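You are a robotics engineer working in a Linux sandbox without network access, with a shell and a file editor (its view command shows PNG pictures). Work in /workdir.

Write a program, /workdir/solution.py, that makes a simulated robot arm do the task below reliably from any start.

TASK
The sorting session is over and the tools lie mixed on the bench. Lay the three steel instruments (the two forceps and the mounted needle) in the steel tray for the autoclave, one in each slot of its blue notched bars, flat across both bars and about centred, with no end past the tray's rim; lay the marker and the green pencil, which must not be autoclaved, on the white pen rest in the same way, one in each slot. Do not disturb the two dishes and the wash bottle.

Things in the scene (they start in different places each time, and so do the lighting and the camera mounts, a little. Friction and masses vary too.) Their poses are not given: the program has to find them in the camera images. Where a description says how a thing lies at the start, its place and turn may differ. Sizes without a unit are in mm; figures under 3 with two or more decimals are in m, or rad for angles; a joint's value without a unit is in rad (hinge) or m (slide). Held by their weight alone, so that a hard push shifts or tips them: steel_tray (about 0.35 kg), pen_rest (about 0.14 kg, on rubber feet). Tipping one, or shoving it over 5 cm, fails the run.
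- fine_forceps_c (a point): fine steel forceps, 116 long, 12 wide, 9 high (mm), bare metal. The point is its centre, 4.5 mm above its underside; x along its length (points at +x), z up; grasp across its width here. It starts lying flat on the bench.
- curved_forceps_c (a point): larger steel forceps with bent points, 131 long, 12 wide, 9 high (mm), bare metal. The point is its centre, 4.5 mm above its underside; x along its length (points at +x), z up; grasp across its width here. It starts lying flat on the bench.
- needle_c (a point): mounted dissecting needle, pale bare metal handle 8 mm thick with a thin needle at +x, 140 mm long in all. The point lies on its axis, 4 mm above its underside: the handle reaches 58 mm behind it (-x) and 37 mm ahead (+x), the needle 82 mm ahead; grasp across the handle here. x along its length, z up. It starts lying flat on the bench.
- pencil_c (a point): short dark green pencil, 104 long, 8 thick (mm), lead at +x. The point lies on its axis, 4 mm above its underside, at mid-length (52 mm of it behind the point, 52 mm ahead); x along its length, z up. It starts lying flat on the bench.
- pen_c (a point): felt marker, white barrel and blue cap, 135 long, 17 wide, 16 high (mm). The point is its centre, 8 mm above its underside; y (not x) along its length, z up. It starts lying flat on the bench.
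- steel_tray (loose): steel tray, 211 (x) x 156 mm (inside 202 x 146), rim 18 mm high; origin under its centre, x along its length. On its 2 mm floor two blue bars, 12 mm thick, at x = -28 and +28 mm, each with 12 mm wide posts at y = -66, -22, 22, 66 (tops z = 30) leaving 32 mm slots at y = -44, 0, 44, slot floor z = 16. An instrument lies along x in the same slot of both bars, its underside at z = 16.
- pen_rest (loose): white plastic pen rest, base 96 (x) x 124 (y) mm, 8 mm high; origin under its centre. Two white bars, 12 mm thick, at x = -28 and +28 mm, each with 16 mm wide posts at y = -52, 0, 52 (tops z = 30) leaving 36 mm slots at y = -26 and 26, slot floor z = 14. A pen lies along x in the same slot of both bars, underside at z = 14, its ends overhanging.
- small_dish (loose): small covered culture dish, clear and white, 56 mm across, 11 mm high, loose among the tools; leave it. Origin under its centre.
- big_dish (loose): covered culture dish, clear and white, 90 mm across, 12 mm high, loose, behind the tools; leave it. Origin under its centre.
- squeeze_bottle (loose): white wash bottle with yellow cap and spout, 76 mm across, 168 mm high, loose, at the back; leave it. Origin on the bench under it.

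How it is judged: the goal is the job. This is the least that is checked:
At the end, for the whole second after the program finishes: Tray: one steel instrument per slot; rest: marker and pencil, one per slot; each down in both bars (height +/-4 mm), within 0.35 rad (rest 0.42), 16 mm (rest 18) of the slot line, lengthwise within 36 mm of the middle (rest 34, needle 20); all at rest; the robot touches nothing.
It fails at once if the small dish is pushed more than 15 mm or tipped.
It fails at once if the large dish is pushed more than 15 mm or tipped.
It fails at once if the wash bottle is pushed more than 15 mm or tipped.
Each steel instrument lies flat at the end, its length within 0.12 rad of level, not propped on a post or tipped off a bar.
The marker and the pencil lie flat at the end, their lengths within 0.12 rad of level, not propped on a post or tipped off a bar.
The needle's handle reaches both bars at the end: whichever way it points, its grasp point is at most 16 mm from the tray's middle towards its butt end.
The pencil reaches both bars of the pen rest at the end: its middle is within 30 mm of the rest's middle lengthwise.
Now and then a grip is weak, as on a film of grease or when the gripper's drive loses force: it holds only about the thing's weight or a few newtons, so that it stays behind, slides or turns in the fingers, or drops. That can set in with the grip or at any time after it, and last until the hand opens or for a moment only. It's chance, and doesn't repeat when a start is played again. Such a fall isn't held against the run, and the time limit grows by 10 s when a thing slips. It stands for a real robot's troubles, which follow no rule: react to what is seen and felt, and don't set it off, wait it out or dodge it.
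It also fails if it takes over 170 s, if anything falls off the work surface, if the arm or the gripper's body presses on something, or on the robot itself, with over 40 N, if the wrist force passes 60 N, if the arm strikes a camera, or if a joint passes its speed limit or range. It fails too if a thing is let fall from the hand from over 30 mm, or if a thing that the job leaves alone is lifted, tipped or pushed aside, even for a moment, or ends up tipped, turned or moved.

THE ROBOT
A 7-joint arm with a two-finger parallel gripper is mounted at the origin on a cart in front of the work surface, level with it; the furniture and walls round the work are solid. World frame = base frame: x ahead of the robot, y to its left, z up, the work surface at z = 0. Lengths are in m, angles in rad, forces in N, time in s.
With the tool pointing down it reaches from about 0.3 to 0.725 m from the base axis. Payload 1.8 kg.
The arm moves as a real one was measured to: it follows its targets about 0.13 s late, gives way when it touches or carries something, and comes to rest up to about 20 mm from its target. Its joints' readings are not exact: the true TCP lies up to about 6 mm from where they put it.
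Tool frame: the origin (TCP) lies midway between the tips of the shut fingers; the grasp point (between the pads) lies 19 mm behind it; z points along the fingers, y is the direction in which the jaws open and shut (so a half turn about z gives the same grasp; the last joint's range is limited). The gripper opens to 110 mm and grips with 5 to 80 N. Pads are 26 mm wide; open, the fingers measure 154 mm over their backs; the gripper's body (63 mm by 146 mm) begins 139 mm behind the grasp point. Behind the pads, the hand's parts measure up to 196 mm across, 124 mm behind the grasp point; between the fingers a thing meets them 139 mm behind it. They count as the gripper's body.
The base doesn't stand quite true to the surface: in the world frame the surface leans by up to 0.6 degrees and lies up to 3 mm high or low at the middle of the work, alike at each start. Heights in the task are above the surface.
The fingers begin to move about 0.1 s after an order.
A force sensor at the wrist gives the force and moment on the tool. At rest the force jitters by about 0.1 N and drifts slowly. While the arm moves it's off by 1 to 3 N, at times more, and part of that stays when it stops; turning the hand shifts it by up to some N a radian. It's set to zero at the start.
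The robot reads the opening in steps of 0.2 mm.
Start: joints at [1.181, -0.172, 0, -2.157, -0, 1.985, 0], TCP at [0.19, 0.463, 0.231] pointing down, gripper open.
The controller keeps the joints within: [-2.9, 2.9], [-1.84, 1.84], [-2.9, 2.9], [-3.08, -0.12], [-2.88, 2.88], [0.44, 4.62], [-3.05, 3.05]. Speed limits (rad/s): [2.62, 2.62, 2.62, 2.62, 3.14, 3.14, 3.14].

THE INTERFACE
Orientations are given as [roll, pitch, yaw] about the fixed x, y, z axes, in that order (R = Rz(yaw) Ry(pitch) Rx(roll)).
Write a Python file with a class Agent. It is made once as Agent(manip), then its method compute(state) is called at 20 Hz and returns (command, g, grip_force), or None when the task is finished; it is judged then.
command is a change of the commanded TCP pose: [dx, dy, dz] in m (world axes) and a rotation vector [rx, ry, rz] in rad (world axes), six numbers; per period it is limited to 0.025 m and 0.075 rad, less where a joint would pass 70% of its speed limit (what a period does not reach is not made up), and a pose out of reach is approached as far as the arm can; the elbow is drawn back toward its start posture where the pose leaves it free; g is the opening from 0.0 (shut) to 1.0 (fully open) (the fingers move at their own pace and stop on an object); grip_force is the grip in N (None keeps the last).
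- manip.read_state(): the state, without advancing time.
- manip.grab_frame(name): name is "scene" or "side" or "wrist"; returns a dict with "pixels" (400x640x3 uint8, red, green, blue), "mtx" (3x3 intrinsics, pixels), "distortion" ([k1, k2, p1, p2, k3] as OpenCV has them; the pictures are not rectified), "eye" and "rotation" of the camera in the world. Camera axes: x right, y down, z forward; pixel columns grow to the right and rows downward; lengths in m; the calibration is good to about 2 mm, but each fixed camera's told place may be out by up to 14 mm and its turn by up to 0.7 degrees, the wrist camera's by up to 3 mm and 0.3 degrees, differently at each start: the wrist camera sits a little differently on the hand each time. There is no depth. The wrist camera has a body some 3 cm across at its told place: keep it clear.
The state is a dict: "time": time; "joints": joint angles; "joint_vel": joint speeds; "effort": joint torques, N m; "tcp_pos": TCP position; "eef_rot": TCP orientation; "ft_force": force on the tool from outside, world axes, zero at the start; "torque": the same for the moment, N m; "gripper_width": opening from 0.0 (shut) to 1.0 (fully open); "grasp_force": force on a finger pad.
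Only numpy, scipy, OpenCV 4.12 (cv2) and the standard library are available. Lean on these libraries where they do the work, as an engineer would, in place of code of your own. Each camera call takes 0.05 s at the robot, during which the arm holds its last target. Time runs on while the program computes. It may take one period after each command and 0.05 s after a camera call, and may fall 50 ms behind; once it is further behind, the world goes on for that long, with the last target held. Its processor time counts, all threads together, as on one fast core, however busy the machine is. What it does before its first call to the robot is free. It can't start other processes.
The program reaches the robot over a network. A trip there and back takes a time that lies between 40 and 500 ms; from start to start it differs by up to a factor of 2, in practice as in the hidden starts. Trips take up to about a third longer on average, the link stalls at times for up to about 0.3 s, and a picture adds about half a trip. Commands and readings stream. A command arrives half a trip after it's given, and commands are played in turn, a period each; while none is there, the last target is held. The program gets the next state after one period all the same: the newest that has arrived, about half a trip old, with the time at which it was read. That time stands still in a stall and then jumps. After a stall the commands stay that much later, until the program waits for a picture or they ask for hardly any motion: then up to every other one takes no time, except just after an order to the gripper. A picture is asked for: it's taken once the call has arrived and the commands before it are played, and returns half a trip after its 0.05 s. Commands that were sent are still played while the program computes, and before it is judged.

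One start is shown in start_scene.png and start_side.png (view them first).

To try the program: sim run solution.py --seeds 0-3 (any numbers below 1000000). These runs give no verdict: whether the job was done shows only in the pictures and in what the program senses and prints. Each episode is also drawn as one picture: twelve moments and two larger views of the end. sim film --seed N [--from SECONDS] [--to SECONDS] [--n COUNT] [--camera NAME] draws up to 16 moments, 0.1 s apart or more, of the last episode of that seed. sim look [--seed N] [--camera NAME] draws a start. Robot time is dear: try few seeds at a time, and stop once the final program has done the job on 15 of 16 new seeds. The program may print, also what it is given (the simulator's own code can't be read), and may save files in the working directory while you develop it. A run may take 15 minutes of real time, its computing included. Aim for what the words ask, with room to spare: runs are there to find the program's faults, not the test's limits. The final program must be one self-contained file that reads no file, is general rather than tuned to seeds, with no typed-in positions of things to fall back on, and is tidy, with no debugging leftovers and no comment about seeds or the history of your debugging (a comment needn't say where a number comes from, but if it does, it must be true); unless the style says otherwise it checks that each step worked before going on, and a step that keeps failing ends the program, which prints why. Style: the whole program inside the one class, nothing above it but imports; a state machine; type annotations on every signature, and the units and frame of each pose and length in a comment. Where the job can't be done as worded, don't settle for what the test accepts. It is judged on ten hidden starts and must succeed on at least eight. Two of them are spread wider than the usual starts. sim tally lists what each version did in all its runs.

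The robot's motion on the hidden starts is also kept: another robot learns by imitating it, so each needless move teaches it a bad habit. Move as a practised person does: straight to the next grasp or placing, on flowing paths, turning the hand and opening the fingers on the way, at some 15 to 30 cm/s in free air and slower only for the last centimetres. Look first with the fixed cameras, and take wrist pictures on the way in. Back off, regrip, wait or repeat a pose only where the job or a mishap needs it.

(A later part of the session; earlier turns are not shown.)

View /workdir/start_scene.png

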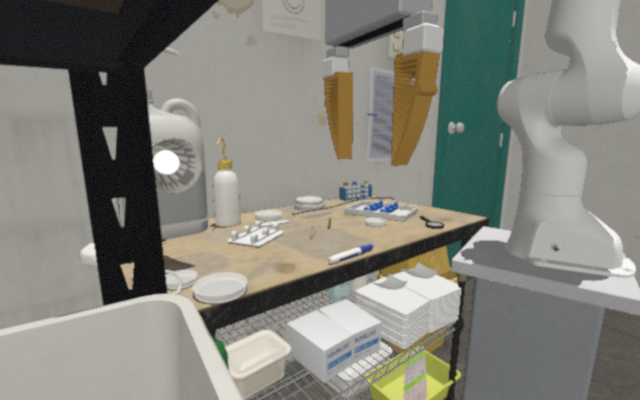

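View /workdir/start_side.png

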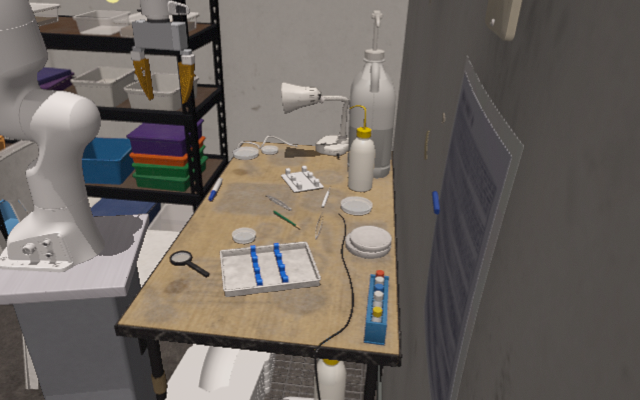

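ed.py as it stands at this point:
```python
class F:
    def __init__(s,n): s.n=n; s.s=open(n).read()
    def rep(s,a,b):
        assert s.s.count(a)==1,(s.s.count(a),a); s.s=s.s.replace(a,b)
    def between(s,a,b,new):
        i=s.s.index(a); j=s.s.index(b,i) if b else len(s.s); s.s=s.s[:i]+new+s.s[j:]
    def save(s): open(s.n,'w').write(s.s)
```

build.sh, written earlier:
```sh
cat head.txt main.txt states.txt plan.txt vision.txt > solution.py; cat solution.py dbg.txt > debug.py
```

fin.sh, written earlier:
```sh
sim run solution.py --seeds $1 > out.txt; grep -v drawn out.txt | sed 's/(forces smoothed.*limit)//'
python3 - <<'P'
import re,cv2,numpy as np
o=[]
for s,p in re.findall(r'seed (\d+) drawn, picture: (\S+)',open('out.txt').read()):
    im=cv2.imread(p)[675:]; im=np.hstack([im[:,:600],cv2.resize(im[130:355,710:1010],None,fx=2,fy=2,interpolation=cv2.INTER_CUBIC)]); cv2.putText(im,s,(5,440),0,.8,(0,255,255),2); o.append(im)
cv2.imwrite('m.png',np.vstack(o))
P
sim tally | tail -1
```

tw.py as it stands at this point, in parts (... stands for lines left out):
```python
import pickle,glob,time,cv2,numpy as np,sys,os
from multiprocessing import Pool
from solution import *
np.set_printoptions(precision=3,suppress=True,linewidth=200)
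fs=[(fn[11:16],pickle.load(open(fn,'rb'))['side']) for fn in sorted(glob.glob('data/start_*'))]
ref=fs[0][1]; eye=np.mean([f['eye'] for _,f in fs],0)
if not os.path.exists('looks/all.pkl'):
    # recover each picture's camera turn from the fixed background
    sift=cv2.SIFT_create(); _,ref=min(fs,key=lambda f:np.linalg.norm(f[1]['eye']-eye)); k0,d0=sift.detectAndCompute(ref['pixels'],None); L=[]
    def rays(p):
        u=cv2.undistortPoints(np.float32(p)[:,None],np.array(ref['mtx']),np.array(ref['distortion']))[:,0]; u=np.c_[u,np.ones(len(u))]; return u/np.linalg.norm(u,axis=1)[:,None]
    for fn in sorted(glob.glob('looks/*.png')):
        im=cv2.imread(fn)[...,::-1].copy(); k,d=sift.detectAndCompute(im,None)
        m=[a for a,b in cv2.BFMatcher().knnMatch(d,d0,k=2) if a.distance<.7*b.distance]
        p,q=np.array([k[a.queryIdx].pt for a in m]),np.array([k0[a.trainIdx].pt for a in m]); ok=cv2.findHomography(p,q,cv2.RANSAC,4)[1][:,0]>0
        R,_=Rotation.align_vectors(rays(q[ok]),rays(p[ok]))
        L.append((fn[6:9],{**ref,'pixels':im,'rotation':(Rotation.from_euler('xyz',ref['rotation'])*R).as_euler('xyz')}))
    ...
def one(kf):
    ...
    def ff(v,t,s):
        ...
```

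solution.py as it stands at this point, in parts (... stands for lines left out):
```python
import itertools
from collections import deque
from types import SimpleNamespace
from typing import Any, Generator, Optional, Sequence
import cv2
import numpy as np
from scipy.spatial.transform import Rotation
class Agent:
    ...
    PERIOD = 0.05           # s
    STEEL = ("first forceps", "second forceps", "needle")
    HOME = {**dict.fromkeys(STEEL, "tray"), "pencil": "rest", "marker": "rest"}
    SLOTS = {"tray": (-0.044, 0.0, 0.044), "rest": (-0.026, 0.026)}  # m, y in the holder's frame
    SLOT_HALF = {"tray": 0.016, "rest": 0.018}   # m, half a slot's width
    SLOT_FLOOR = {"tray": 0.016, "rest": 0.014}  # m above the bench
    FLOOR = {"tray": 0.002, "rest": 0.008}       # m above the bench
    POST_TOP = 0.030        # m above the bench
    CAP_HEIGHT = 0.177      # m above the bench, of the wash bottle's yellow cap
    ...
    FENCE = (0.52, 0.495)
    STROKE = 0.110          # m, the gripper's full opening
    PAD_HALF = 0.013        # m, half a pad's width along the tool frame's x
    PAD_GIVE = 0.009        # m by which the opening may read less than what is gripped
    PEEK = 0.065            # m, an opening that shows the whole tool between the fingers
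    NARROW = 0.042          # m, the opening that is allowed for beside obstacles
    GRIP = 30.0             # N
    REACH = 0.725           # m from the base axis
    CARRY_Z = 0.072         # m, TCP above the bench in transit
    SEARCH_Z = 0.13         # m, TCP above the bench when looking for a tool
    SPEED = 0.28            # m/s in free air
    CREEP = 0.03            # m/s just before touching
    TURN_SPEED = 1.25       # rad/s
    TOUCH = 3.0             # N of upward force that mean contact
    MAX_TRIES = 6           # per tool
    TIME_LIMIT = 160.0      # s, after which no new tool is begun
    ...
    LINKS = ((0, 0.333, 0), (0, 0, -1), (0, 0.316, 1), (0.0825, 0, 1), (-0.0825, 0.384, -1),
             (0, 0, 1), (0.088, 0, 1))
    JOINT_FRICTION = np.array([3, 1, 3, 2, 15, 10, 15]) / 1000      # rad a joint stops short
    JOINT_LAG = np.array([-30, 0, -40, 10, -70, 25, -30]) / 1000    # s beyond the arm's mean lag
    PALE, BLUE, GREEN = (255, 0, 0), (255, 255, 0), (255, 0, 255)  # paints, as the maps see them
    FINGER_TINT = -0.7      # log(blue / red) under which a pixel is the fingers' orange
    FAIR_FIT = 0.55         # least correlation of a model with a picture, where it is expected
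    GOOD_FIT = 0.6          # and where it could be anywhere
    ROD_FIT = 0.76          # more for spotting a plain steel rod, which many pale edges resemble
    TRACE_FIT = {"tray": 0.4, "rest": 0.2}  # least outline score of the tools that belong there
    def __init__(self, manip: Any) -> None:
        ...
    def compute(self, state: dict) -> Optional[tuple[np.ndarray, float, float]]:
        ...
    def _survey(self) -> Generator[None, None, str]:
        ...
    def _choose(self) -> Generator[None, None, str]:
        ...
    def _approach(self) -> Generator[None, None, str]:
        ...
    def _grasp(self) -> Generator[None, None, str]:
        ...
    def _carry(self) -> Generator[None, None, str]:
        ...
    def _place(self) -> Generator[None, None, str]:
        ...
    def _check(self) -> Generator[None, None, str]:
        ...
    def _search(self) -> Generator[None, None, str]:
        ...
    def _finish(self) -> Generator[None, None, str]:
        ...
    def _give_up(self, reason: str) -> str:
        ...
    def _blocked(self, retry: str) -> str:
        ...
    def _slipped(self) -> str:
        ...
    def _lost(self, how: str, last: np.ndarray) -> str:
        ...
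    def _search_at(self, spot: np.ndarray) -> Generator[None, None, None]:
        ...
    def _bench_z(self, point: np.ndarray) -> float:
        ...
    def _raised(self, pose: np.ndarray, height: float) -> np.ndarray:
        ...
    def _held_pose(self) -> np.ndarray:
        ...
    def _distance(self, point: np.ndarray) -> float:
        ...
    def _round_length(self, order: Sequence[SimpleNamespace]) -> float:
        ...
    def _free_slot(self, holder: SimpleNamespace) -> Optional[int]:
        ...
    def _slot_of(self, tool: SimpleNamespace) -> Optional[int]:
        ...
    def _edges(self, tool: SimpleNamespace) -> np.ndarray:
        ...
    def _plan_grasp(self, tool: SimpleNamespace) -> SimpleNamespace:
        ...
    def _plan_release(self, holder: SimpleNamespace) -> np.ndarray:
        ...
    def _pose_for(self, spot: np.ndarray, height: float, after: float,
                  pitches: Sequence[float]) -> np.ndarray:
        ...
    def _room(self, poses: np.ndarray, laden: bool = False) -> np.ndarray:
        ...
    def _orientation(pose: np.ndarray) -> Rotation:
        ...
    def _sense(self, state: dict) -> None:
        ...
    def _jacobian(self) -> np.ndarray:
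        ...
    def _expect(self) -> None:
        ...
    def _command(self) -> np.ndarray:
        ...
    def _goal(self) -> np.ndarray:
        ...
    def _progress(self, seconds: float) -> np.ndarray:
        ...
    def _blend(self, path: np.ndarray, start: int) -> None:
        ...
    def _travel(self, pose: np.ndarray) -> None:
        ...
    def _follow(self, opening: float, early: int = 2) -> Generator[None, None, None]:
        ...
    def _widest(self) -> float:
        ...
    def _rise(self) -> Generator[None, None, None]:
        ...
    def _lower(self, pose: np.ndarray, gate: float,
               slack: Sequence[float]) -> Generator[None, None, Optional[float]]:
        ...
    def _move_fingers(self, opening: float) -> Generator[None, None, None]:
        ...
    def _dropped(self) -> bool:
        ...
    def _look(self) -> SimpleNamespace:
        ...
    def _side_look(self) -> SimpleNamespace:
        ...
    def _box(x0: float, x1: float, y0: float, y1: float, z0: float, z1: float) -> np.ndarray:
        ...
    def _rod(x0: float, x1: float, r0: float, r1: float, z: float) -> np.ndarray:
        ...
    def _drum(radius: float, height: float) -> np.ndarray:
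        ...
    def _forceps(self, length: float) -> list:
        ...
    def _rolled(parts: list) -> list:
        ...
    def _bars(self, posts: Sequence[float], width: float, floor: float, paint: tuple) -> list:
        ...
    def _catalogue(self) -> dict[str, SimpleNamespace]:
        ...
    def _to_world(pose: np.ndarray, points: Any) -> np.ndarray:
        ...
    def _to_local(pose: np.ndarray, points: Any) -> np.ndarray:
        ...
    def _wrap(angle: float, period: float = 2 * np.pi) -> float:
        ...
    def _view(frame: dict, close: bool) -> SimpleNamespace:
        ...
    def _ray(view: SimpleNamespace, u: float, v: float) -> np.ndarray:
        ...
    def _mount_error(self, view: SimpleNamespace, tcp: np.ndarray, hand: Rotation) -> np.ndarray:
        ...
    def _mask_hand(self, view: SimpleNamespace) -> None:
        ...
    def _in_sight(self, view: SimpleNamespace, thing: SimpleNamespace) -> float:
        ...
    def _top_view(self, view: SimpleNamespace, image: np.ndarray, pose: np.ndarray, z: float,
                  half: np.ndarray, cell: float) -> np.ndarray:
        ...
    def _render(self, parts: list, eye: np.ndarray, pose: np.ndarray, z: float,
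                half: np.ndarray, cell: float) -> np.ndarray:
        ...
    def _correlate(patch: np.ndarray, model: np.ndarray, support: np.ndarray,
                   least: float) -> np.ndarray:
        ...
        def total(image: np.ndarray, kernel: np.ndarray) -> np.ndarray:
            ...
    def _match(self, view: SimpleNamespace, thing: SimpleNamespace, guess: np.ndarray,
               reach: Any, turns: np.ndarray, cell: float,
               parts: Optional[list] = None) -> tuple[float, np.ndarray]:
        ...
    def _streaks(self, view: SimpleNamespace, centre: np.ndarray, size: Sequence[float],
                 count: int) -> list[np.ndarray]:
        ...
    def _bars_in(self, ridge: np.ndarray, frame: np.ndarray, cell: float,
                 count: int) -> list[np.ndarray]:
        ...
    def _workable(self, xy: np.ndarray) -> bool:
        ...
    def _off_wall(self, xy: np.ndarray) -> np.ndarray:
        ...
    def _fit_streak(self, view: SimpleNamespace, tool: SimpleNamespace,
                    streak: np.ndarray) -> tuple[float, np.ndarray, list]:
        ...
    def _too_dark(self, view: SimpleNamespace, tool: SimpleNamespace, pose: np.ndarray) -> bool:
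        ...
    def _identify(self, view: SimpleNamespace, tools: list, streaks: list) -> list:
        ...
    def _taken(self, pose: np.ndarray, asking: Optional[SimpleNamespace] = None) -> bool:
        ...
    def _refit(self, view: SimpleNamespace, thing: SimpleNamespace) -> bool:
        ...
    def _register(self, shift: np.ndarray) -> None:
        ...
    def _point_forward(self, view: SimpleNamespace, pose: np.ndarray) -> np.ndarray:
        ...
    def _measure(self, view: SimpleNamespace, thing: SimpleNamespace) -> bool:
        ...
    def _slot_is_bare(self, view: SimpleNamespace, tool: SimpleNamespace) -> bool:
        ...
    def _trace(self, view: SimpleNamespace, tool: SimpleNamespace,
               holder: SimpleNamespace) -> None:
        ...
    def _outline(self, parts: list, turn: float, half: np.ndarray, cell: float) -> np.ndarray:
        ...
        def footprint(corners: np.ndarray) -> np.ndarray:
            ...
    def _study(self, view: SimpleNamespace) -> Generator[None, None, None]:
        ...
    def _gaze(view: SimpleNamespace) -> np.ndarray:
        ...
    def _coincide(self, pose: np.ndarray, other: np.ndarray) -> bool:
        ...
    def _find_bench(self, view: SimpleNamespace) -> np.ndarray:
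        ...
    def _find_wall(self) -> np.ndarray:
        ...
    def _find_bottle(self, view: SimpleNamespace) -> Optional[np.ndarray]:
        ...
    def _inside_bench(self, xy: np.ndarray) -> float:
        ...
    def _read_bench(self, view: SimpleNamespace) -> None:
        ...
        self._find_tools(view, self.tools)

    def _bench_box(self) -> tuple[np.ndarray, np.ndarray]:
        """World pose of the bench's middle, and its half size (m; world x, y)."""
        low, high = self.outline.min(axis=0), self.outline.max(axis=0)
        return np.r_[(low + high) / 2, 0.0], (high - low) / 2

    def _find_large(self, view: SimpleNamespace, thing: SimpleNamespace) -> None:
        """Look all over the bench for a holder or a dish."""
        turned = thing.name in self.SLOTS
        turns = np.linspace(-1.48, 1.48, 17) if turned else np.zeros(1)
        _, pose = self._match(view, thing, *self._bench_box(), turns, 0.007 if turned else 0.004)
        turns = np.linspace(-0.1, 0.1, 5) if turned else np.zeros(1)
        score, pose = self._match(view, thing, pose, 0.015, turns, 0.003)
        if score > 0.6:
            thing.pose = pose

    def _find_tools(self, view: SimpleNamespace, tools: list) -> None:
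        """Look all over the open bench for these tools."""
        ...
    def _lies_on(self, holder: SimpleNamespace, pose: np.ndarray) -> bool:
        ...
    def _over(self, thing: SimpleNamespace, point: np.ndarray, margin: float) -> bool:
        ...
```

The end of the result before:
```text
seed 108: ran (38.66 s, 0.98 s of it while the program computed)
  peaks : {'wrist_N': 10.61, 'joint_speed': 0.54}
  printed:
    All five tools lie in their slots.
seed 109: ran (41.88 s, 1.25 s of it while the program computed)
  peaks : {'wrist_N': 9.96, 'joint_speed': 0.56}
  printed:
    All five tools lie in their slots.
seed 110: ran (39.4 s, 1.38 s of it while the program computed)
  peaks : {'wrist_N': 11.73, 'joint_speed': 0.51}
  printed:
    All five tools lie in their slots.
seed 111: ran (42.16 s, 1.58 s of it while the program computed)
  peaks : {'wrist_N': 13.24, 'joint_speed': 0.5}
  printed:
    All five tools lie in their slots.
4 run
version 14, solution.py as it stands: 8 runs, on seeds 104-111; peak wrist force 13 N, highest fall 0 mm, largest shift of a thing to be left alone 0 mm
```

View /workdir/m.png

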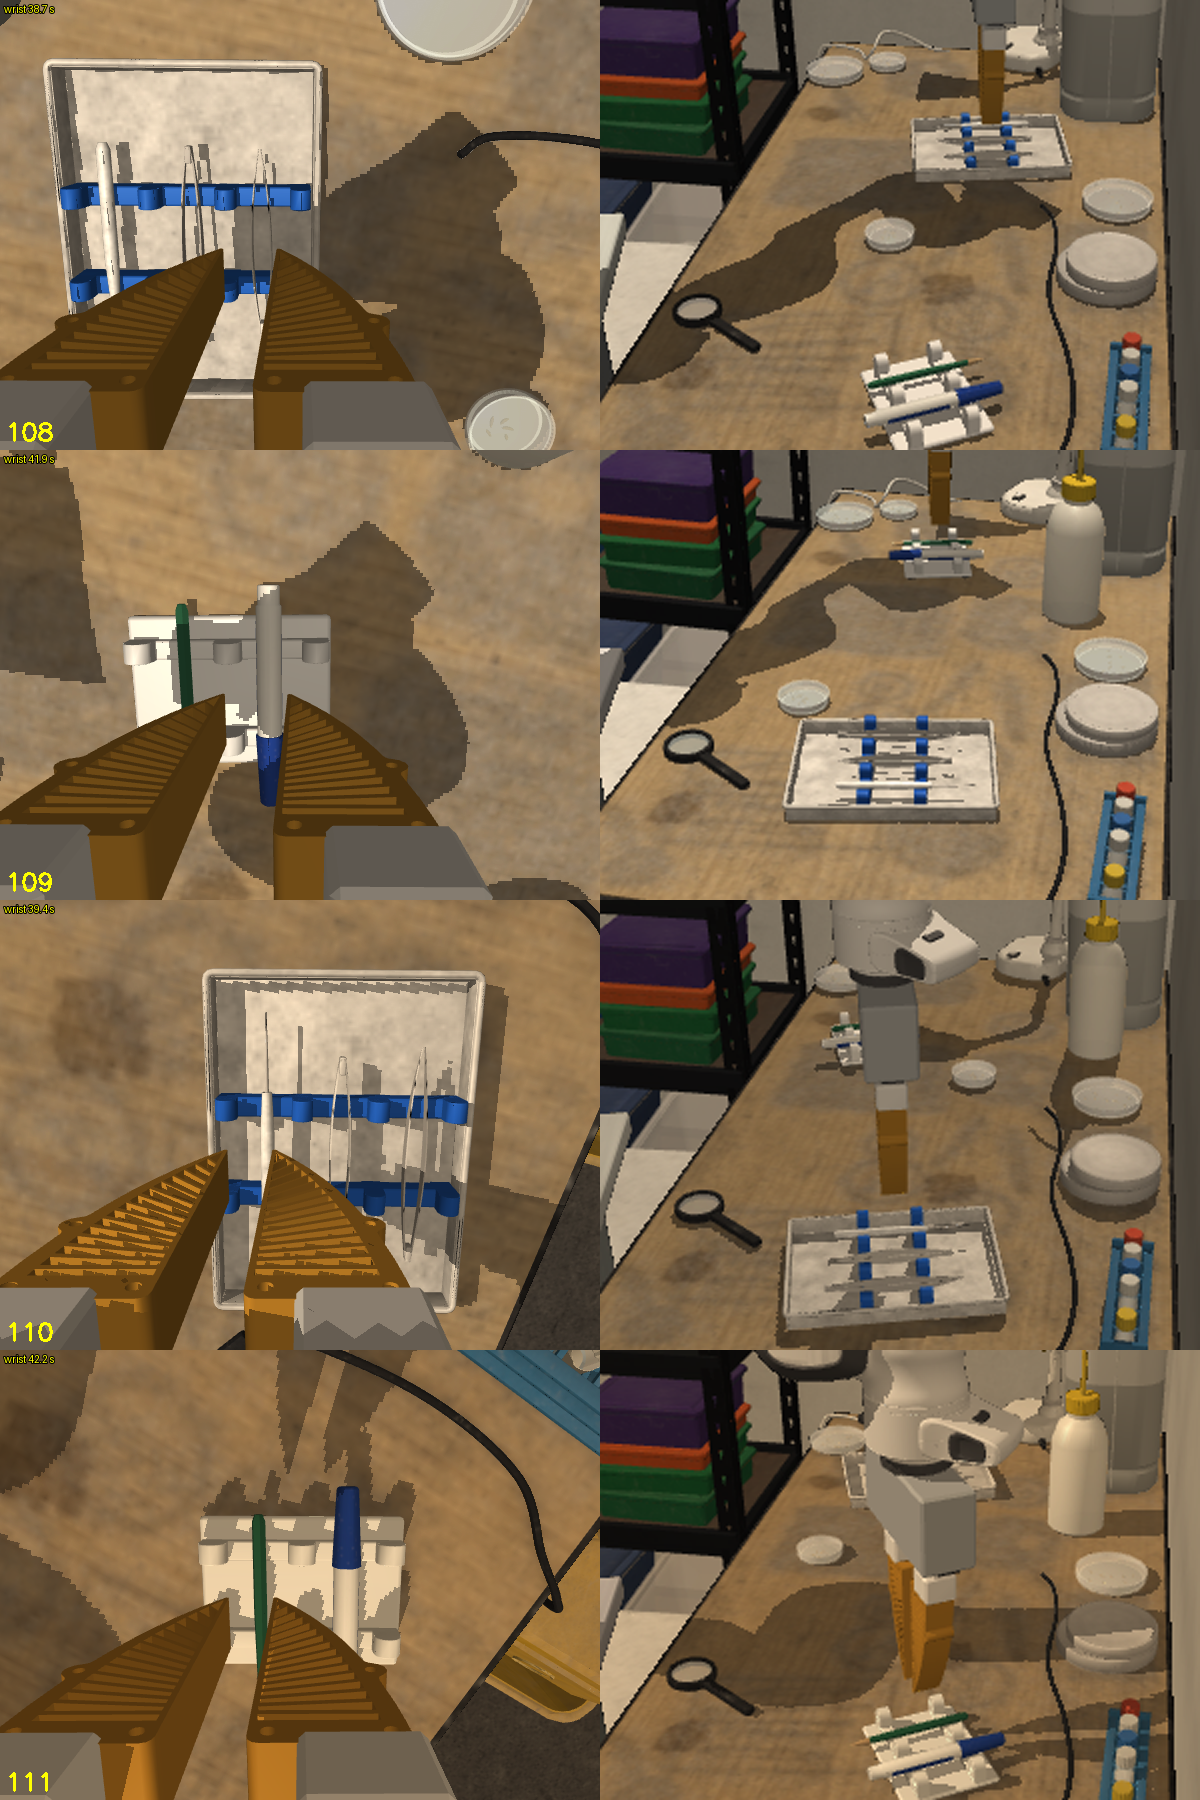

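```bash
cd /workdir && timeout 1500 sh fin.sh 112-115
```

View /workdir/m.png

```text
seed 112: ran (44.51 s, 1.19 s of it while the program computed)
  peaks : {'wrist_N': 10.13, 'joint_speed': 0.48}
  printed:
    5.5 s: the needle stayed behind; taking it again.
    All five tools lie in their slots.
seed 113: ran (39.61 s, 1.35 s of it while the program computed)
  peaks : {'wrist_N': 12.09, 'joint_speed': 0.37}
  printed:
    All five tools lie in their slots.
seed 114: ran (38.27 s, 1.13 s of it while the program computed)
  peaks : {'wrist_N': 9.3, 'joint_speed': 0.32}
  printed:
    All five tools lie in their slots.
seed 115: ran (39.3 s, 1.24 s of it while the program computed)
  peaks : {'wrist_N': 9.84, 'joint_speed': 0.35}
  printed:
    All five tools lie in their slots.
4 run
version 14, solution.py as it stands: 12 runs, on seeds 104-115; peak wrist force 13 N, highest fall 0 mm, largest shift of a thing to be left alone 0 mm
```

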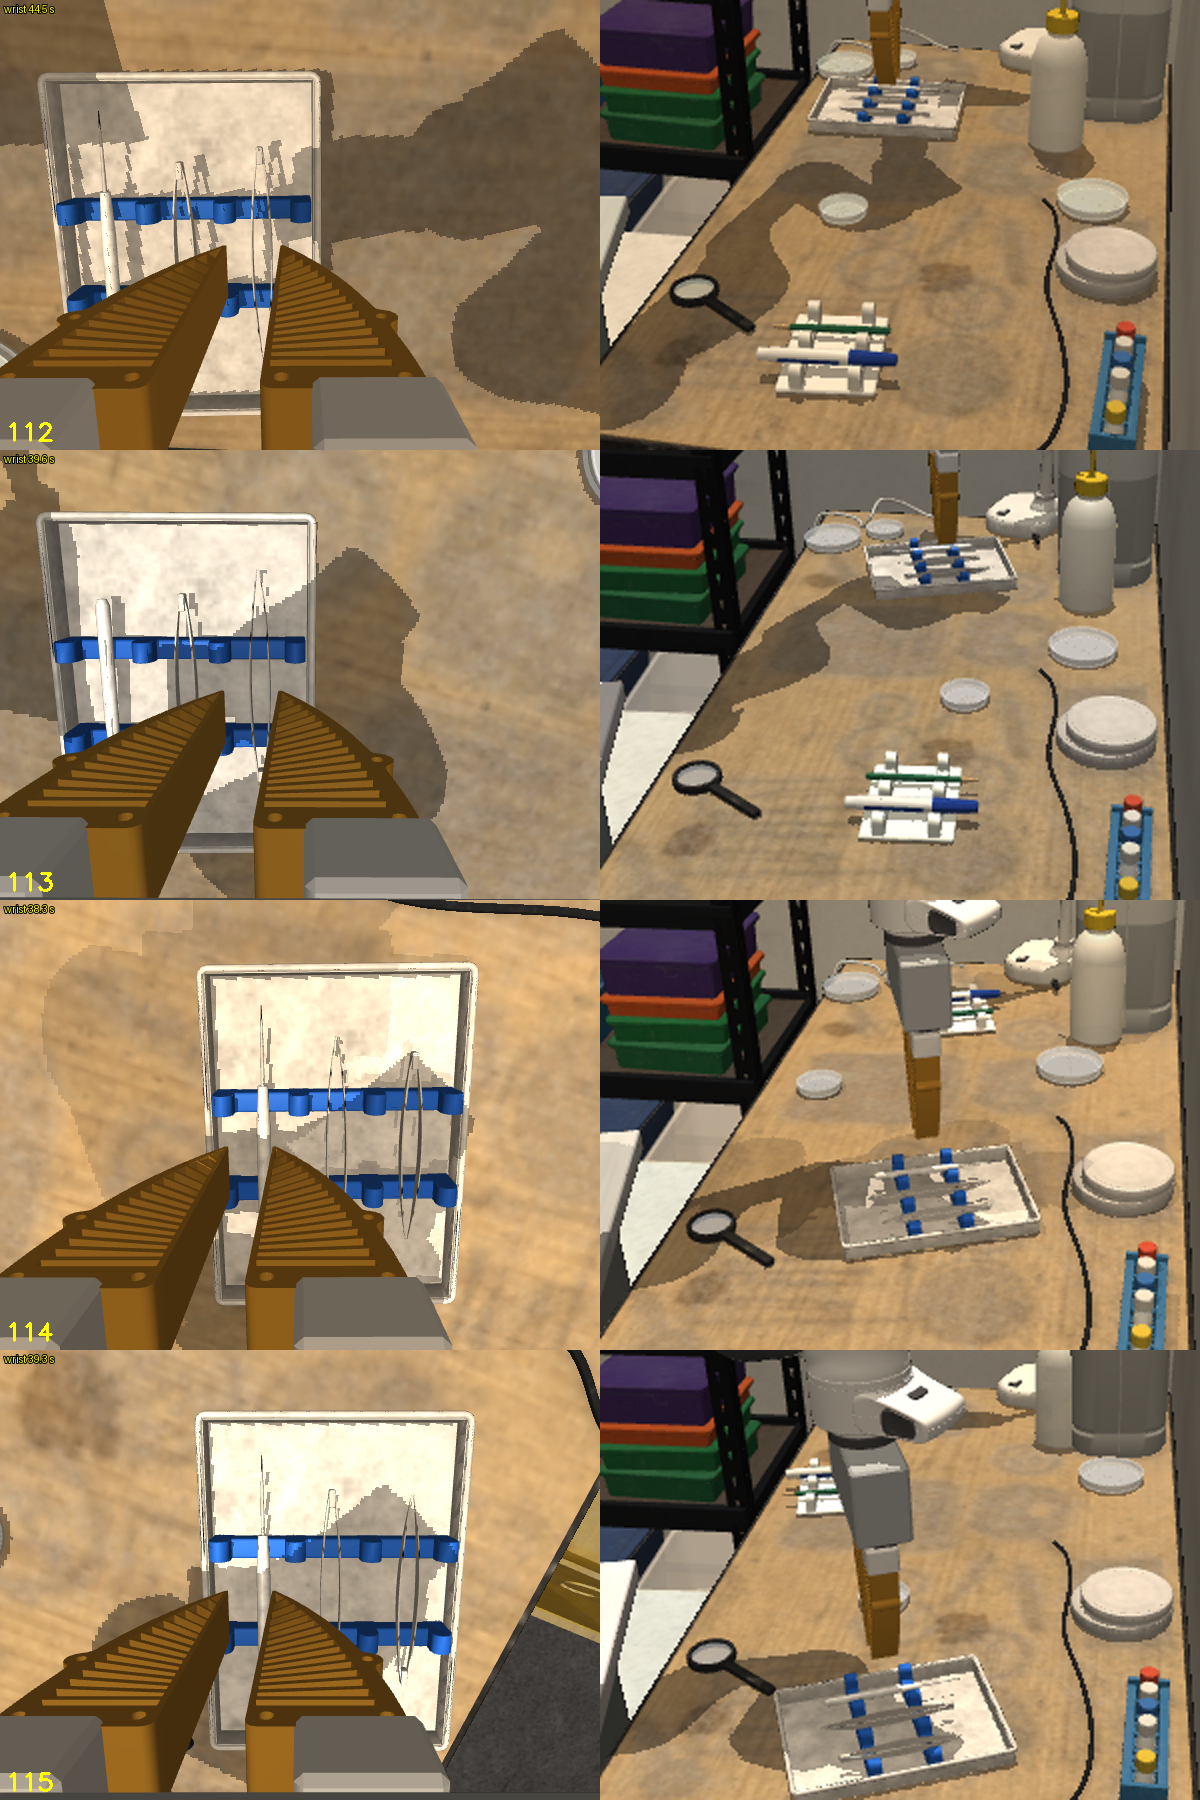

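```bash
cd /workdir && timeout 1500 sh fin.sh 116-119
```

View /workdir/m.png

```text
seed 116: ran (40.22 s, 1.27 s of it while the program computed)
  peaks : {'wrist_N': 11.81, 'joint_speed': 0.54}
  printed:
    All five tools lie in their slots.
seed 117: ran (48.24 s, 1.83 s of it while the program computed)
  peaks : {'wrist_N': 10.36, 'joint_speed': 0.43}
  printed:
    7.2 s: the pencil slipped out; looking for it.
    All five tools lie in their slots.
seed 118: ran (51.89 s, 4.22 s of it while the program computed)
  peaks : {'wrist_N': 19.85, 'joint_speed': 0.51}
  printed:
    25.6 s: something is in the way of the pencil.
    27.6 s: the pencil was set down above its slot's floor; looking for it.
    28.7 s: the pencil lies well in a slot.
    37.5 s: something is in the way of the marker.
    39.4 s: the marker was set down above its slot's floor; looking for it.
    40.5 s: the marker lies well in a slot.
    All five tools lie in their slots.
seed 119: ran (41.37 s, 1.45 s of it while the program computed)
  peaks : {'wrist_N': 7.92, 'joint_speed': 0.47}
  printed:
    All five tools lie in their slots.
4 run
version 14, solution.py as it stands: 16 runs, on seeds 104-119; peak wrist force 20 N, highest fall 6 mm, largest shift of a thing to be left alone 0 mm
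```

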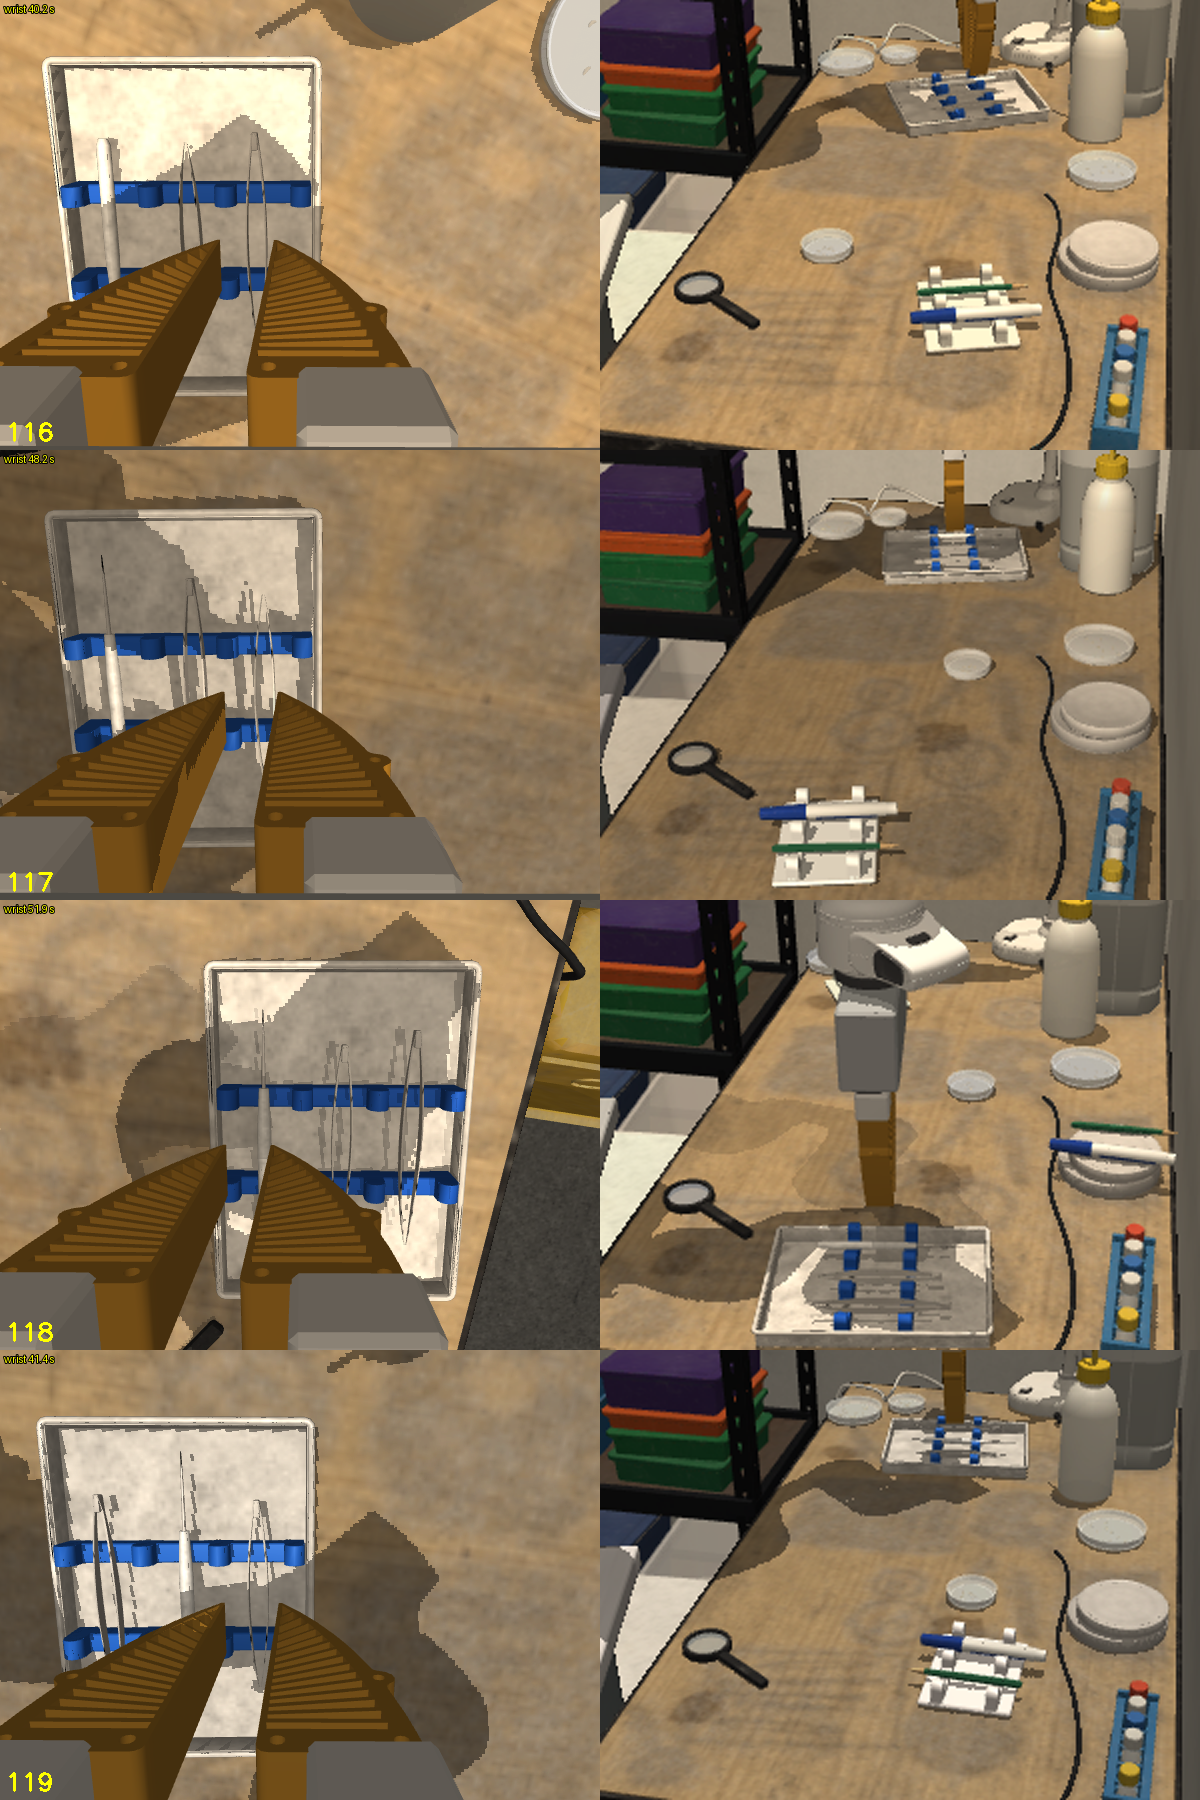

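```bash
cd /workdir && cp solution.py validated.py; for s in $(seq 104 119); do p=$(timeout 60 sim look --seed $s --camera side | awk '{print $2}'); cp $p looks/$s.png; done; rm looks/all.pkl; sed -i 's/60-len(out)/90-len(out)/' tw.py; timeout 600 python3 tw.py > tw_before.txt; grep '^118' tw_before.txt
cat > rs.py <<'E'
import pickle,glob,numpy as np
from solution import *
fs=pickle.load(open('looks/all.pkl','rb'))+[(fn[11:16],pickle.load(open(fn,'rb'))['side']) for fn in sorted(glob.glob('data/start_*'))]
for k,f in fs:
    a=Agent(None); v=a._view(f,False); a.outline=a._find_bench(v); a.wall=a._find_wall(); t=a.things['rest']; T=np.linspace(-1.48,1.48,17); o=[]
    for g,r in (a._bench_box(),(np.array([.7,-.03,0]),.05),(np.array([.46,.45,0]),(.12,.1))):
        s,p=a._match(v,t,g,r,T,.007); s2,p=a._match(v,t,p,.015,np.linspace(-.1,.1,5),.003); o.append('%.2f %.2f %s w%.2f'%(s,s2,p.round(2),a._off_wall(p[:2])))
    print(k,' | '.join(o[:2+(k=='118')]))
E
timeout 600 python3 rs.py
for st in 104:35 105:37 107:37 110:36 111:38 114:35 115:36; do s=${st%:*}; t=${st#*:}; p=$(timeout 100 sim film --seed $s --from $t --to $((t+1)) --n 2 --camera scene | awk '{print $2}'); cp $p f$s.png; done
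python3 -c "
import cv2,numpy as np
o=[]
for s in (104,105,107,110,111,114,115):
    im=cv2.imread('f%d.png'%s); im=cv2.resize(im[205:305,800:950],None,fx=3.2,fy=3.2,interpolation=cv2.INTER_CUBIC); cv2.putText(im,str(s),(5,25),0,.8,(0,255,255),2); o.append(im)
o.append(cv2.resize(cv2.imread('looks/118.png')[100:260,190:430],(480,320),interpolation=cv2.INTER_CUBIC))
cv2.imwrite('m.png',np.vstack([np.hstack(o[:4]),np.hstack(o[4:])]))"
```

View /workdir/m.png

```text
118 1.26 fir:0.89/ 78/0.51 sec:0.85/240/0.53 nee:0.95/225/0.58 pen:0.96/215/0.49 mar:0.95/274/0.67 1111 [0.739 0.355] [ 0.966 -0.26   0.769]
104 0.95 0.97 [ 0.41 -0.22 -0.05] w0.31 | 0.85 0.76 [ 0.71 -0.02 -0.29] w0.07
105 0.96 0.97 [ 0.53 -0.14  0.01] w0.22 | 0.85 0.78 [ 0.71 -0.01 -0.26] w0.07
106 0.91 0.92 [ 0.57  0.3  -0.18] w0.28 | 0.85 0.77 [ 0.71 -0.02 -0.27] w0.07
107 0.93 0.96 [ 0.45 -0.25  0.31] w0.26 | 0.86 0.77 [ 0.71 -0.02 -0.27] w0.07
108 0.93 0.98 [ 0.48 -0.23  0.25] w0.24 | 0.84 0.77 [ 0.71 -0.03 -0.28] w0.07
109 0.95 0.95 [0.54 0.46 0.  ] w0.37 | 0.72 0.65 [ 0.71 -0.02 -0.36] w0.07
110 0.92 0.94 [0.44 0.36 0.12] w0.42 | 0.85 0.78 [ 0.71 -0.02 -0.24] w0.07
111 0.93 0.98 [ 0.49 -0.2   0.29] w0.24 | 0.75 0.69 [ 0.71 -0.02 -0.29] w0.07
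112 0.94 0.98 [ 0.39 -0.15 -0.15] w0.34 | 0.76 0.69 [ 0.71 -0.01 -0.26] w0.07
113 0.93 0.96 [ 0.48 -0.12 -0.19] w0.27 | 0.86 0.79 [ 0.71 -0.02 -0.24] w0.07
114 0.95 0.93 [0.56 0.48 0.01] w0.34 | 0.86 0.76 [ 0.71 -0.02 -0.27] w0.07
115 0.95 0.94 [ 0.38  0.34 -0.04] w0.49 | 0.86 0.77 [ 0.71 -0.02 -0.26] w0.08
116 0.95 0.96 [ 0.53 -0.1   0.02] w0.23 | 0.85 0.77 [ 0.71 -0.01 -0.27] w0.08
117 0.96 0.98 [ 0.39 -0.19 -0.06] w0.33 | 0.85 0.78 [ 0.71 -0.01 -0.27] w0.07
118 0.85 0.76 [ 0.72 -0.02 -0.28] w0.07 | 0.85 0.76 [ 0.72 -0.02 -0.27] w0.07 | 0.78 0.80 [0.45 0.48 0.25] w0.46
119 0.93 0.97 [ 0.53 -0.12 -0.29] w0.22 | 0.86 0.77 [ 0.71 -0.02 -0.27] w0.07
200 0.96 0.97 [ 0.45 -0.02 -0.06] w0.31 | 0.85 0.78 [ 0.71 -0.02 -0.27] w0.07
201 0.94 0.97 [ 0.46 -0.24  0.03] w0.25 | 0.86 0.78 [ 0.71 -0.02 -0.25] w0.07
202 0.94 0.98 [ 0.42 -0.16  0.21] w0.31 | 0.85 0.77 [ 0.71 -0.01 -0.27] w0.07
203 0.93 0.97 [ 0.41 -0.24 -0.03] w0.30 | 0.85 0.77 [ 0.71 -0.02 -0.26] w0.07
204 0.89 0.96 [ 0.41 -0.17 -0.13] w0.31 | 0.81 0.74 [ 0.71 -0.01 -0.24] w0.07
205 0.94 0.97 [ 0.53 -0.17 -0.24] w0.21 | 0.84 0.75 [ 0.72 -0.02 -0.26] w0.07
206 0.94 0.97 [ 0.43 -0.17  0.21] w0.30 | 0.79 0.71 [ 0.71 -0.02 -0.25] w0.07
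207 0.94 0.97 [ 0.45 -0.19 -0.13] w0.28 | 0.84 0.77 [ 0.71 -0.03 -0.25] w0.07
208 0.93 0.97 [ 0.49 -0.12  0.28] w0.26 | 0.67 0.63 [ 0.71 -0.02 -0.25] w0.07
209 0.91 0.92 [0.53 0.46 0.13] w0.36 | 0.86 0.78 [ 0.71 -0.02 -0.25] w0.07
210 0.94 0.95 [ 0.54  0.45 -0.02] w0.34 | 0.75 0.69 [ 0.71 -0.01 -0.26] w0.07
211 0.96 0.97 [ 0.5  -0.14  0.05] w0.25 | 0.84 0.76 [ 0.72 -0.01 -0.24] w0.07
212 0.92 0.95 [0.45 0.36 0.08] w0.41 | 0.77 0.71 [ 0.71 -0.02 -0.27] w0.07
213 0.93 0.95 [ 0.53  0.4  -0.23] w0.36 | 0.86 0.77 [ 0.71 -0.02 -0.27] w0.07
214 0.92 0.96 [ 0.48 -0.24 -0.27] w0.24 | 0.85 0.76 [ 0.71 -0.02 -0.27] w0.07
215 0.95 0.98 [ 0.42 -0.08  0.04] w0.33 | 0.84 0.77 [ 0.71 -0.02 -0.24] w0.07
216 0.96 0.97 [ 0.52 -0.13 -0.02] w0.23 | 0.85 0.76 [ 0.71 -0.01 -0.28] w0.08
217 0.93 0.97 [ 0.42 -0.19  0.15] w0.30 | 0.86 0.78 [ 0.71 -0.01 -0.27] w0.07
218 0.93 0.96 [ 0.47 -0.14 -0.21] w0.28 | 0.86 0.77 [ 0.71 -0.02 -0.27] w0.07
219 0.93 0.94 [ 0.4   0.39 -0.18] w0.47 | 0.85 0.76 [ 0.71 -0.02 -0.25] w0.07
220 0.92 0.93 [0.46 0.45 0.28] w0.42 | 0.85 0.77 [ 0.71 -0.01 -0.27] w0.07
221 0.94 0.97 [ 0.51 -0.18 -0.18] w0.22 | 0.85 0.78 [ 0.71 -0.02 -0.23] w0.07
222 0.94 0.95 [0.54 0.38 0.01] w0.35 | 0.85 0.76 [ 0.71 -0.01 -0.29] w0.07
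223 0.92 0.95 [0.6  0.44 0.08] w0.29 | 0.85 0.77 [ 0.71 -0.02 -0.27] w0.07
224 0.92 0.95 [0.46 0.39 0.26] w0.41 | 0.86 0.78 [ 0.71 -0.02 -0.27] w0.07
225 0.95 0.96 [ 0.4  -0.01  0.15] w0.36 | 0.85 0.78 [ 0.71 -0.01 -0.25] w0.07
226 0.91 0.97 [ 0.43 -0.26 -0.26] w0.28 | 0.85 0.77 [ 0.71 -0.02 -0.28] w0.07
227 0.93 0.95 [0.48 0.31 0.29] w0.37 | 0.84 0.76 [ 0.7  -0.01 -0.23] w0.07
228 0.93 0.97 [ 0.47 -0.18  0.29] w0.26 | 0.85 0.77 [ 0.71 -0.02 -0.25] w0.07
229 0.96 0.98 [ 0.39 -0.2  -0.08] w0.33 | 0.86 0.77 [ 0.71 -0.02 -0.26] w0.07
230 0.95 0.96 [0.43 0.42 0.22] w0.45 | 0.86 0.78 [ 0.71 -0.01 -0.26] w0.07
231 0.95 0.95 [ 0.6  0.4 -0.2] w0.28 | 0.86 0.77 [ 0.71 -0.02 -0.27] w0.07
232 0.92 0.95 [ 0.55  0.38 -0.09] w0.33 | 0.85 0.77 [ 0.71 -0.02 -0.28] w0.08
233 0.89 0.91 [ 0.42  0.45 -0.07] w0.46 | 0.86 0.78 [ 0.71 -0.02 -0.26] w0.07
234 0.95 0.98 [ 0.38 -0.2  -0.19] w0.34 | 0.87 0.78 [ 0.7  -0.03 -0.25] w0.07
235 0.91 0.94 [ 0.46  0.45 -0.08] w0.43 | 0.86 0.77 [ 0.71 -0.02 -0.27] w0.07
236 0.93 0.95 [0.47 0.43 0.07] w0.41 | 0.86 0.77 [ 0.71 -0.02 -0.28] w0.07
237 0.95 0.97 [ 0.52 -0.19 -0.16] w0.20 | 0.86 0.78 [ 0.71 -0.02 -0.27] w0.07
238 0.95 0.97 [ 0.49 -0.15 -0.07] w0.24 | 0.84 0.77 [ 0.71 -0.01 -0.27] w0.07
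239 0.92 0.96 [ 0.49 -0.22 -0.26] w0.23 | 0.76 0.70 [ 0.71 -0.02 -0.3 ] w0.07
240 0.92 0.95 [0.41 0.4  0.14] w0.47 | 0.86 0.78 [ 0.71 -0.02 -0.26] w0.07
241 0.94 0.95 [ 0.46  0.39 -0.02] w0.41 | 0.85 0.76 [ 0.71 -0.03 -0.23] w0.07
242 0.94 0.94 [0.57 0.3  0.06] w0.27 | 0.87 0.79 [ 0.7  -0.01 -0.26] w0.07
243 0.93 0.96 [0.53 0.42 0.15] w0.34 | 0.85 0.77 [ 0.71 -0.01 -0.28] w0.07
244 0.90 0.89 [ 0.53  0.5  -0.21] w0.37 | 0.86 0.78 [ 0.71 -0.02 -0.25] w0.07
14856 0.94 0.94 [ 0.55  0.4  -0.07] w0.35 | 0.72 0.67 [ 0.71 -0.06 -0.27] w0.07
23664 0.95 0.96 [ 0.49 -0.17 -0.2 ] w0.27 | 0.85 0.78 [ 0.73 -0.03 -0.27] w0.08
30823 0.93 0.96 [ 0.49 -0.24 -0.11] w0.25 | 0.86 0.78 [ 0.73 -0.03 -0.33] w0.07
34480 0.92 0.89 [ 0.52  0.38 -0.21] w0.39 | 0.76 0.71 [ 0.72 -0.07 -0.29] w0.08
34539 0.91 0.93 [ 0.45  0.29 -0.28] w0.42 | 0.86 0.77 [ 0.72 -0.03 -0.27] w0.07
37700 0.93 0.95 [0.46 0.41 0.1 ] w0.43 | 0.84 0.75 [ 0.71 -0.02 -0.26] w0.07
43068 0.92 0.95 [ 0.41 -0.25 -0.08] w0.32 | 0.86 0.79 [ 0.72 -0.07 -0.25] w0.07
53261 0.95 0.98 [ 0.42 -0.07  0.2 ] w0.35 | 0.72 0.68 [ 0.72 -0.03 -0.33] w0.08
58505 0.91 0.93 [0.52 0.38 0.13] w0.37 | 0.86 0.79 [ 0.71 -0.06 -0.21] w0.07
80587 0.95 0.95 [0.52 0.38 0.23] w0.36 | 0.61 0.59 [ 0.71 -0.05 -0.29] w0.07
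89351 0.95 0.95 [ 0.44  0.37 -0.21] w0.43 | 0.86 0.79 [ 0.71 -0.04 -0.3 ] w0.07
90247 0.92 0.93 [ 0.44  0.39 -0.31] w0.46 | 0.87 0.78 [ 0.72 -0.04 -0.25] w0.07
94464 0.95 0.95 [0.52 0.42 0.19] w0.38 | 0.84 0.77 [ 0.71 -0.04 -0.28] w0.07
```

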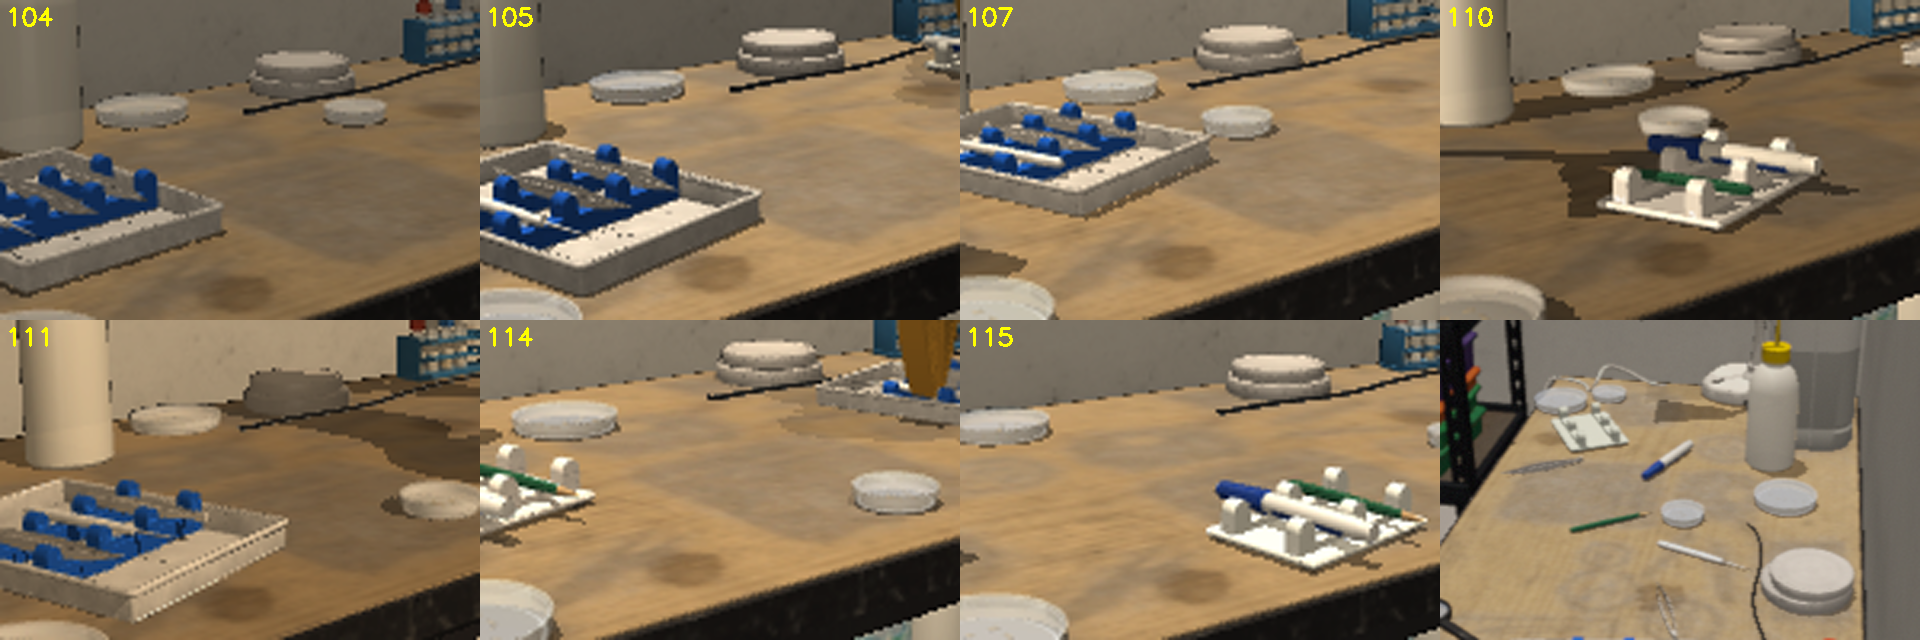

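```bash
cd /workdir && python3 - <<'E'
from ed import F
f=F('vision.txt')
f.between("    def _find_large(","        turns = np.linspace(-0.1, 0.1, 5) if turned",'''    def _find_large(self, view: SimpleNamespace, thing: SimpleNamespace) -> None:
        """Look all over the bench for a holder or a dish."""
        turned = thing.name in self.SLOTS
        turns = np.linspace(-1.48, 1.48, 17) if turned else np.zeros(1)
        middle, half = self._work_box() if turned else self._bench_box()  # world pose; m
        _, pose = self._match(view, thing, middle, half, turns, 0.007 if turned else 0.004)
''')
f.rep("    def _find_large(",'''    def _work_box(self) -> tuple[np.ndarray, np.ndarray]:
        """World pose and half size (m) of the part of the bench where a holder can be served."""
        frame = np.array([0, 0, np.arctan2(self.wall[1], self.wall[0])])  # world pose
        corners = self._to_local(frame, self.outline)  # m, in that frame: x runs to the wall
        low, high = corners.min(axis=0), corners.max(axis=0) - [0.15, 0]
        low, high = np.clip([low, high], 0.05 - self.REACH, self.REACH - 0.05)
        return np.r_[self._to_world(frame, (low + high) / 2), frame[2]], (high - low) / 2

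    def _find_large(''')
f.save()
E
sh build.sh; awk 'length>100' solution.py; diff validated.py solution.py
cat > rs.py <<'E'
import pickle,glob,numpy as np,cv2,validated
from solution import *
fs=pickle.load(open('looks/all.pkl','rb'))+[(fn[11:16],pickle.load(open(fn,'rb'))['side']) for fn in sorted(glob.glob('data/start_*'))]
D=[];R=[];M=[]
for k,f in fs:
    P=[]
    for C in (validated.Agent,Agent):
        a=C(None); v=a._view(f,False); a.outline=a._find_bench(v); a.wall=a._find_wall()
        for h in a.holders: a._find_large(v,h)
        P.append([h.pose for h in a.holders])
    d=np.abs(np.diff(P,axis=0)[0]).max(0)
    m,hf=a._work_box(); M.append([hf-np.abs(a._to_local(m,p[:2])) for p in P[1]])
    t=a.things['rest']; T=np.linspace(-1.48,1.48,17); s0=a._match(v,t,m,hf,T,.007)[0]
    if k=='118': print(P,s0)
    else: D.append(d)
    q=(a._to_world(t.pose,np.vstack([p for p,_ in t.parts])*1.2)-v.eye)@v.rot@v.mtx.T; mk=np.zeros(v.cool.shape,np.uint8); cv2.fillConvexPoly(mk,cv2.convexHull((q[:,:2]/q[:,2:]).astype(np.int32)),1); v.maps[mk>0,3]=0
    s,p=a._match(v,t,m,hf,T,.007); R.append((round(s,2),round(s0,2),k,p.round(2).tolist()))
print('max change',np.max(D,0),'min margin in box',np.min(M,axis=(0,1))); print(*sorted(R)[-6:],sep='\n')
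E
timeout 900 python3 rs.py
```

```text
1327a1328,1335
>     def _work_box(self) -> tuple[np.ndarray, np.ndarray]:
>         """World pose and half size (m) of the part of the bench where a holder can be served."""
>         frame = np.array([0, 0, np.arctan2(self.wall[1], self.wall[0])])  # world pose
>         corners = self._to_local(frame, self.outline)  # m, in that frame: x runs to the wall
>         low, high = corners.min(axis=0), corners.max(axis=0) - [0.15, 0]
>         low, high = np.clip([low, high], 0.05 - self.REACH, self.REACH - 0.05)
>         return np.r_[self._to_world(frame, (low + high) / 2), frame[2]], (high - low) / 2
> 
1332c1340,1341
<         _, pose = self._match(view, thing, *self._bench_box(), turns, 0.007 if turned else 0.004)
---
>         middle, half = self._work_box() if turned else self._bench_box()  # world pose; m
>         _, pose = self._match(view, thing, middle, half, turns, 0.007 if turned else 0.004)
[[array([ 0.44110959, -0.21483907, -0.11297537]), array([ 0.71643414, -0.02296743, -0.27580903])], [array([ 0.44136441, -0.21471867, -0.11064518]), array([0.44649375, 0.48423187, 0.26909026])]] 0.8355750441551208
max change [0.00112137 0.00124718 0.0280368 ] min margin in box [0.05051243 0.0576299 ]
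(0.71, 0.95, '14856', [0.41, -0.19, 0.25])
(0.72, 0.91, '209', [0.42, -0.12, -0.21])
(0.72, 0.94, '94464', [0.42, -0.2, -0.11])
(0.73, 0.93, '34539', [0.4, -0.1, -0.08])
(0.73, 0.94, '232', [0.65, 0.38, -1.39])
(0.74, 0.95, '231', [0.66, 0.4, 0.23])
```

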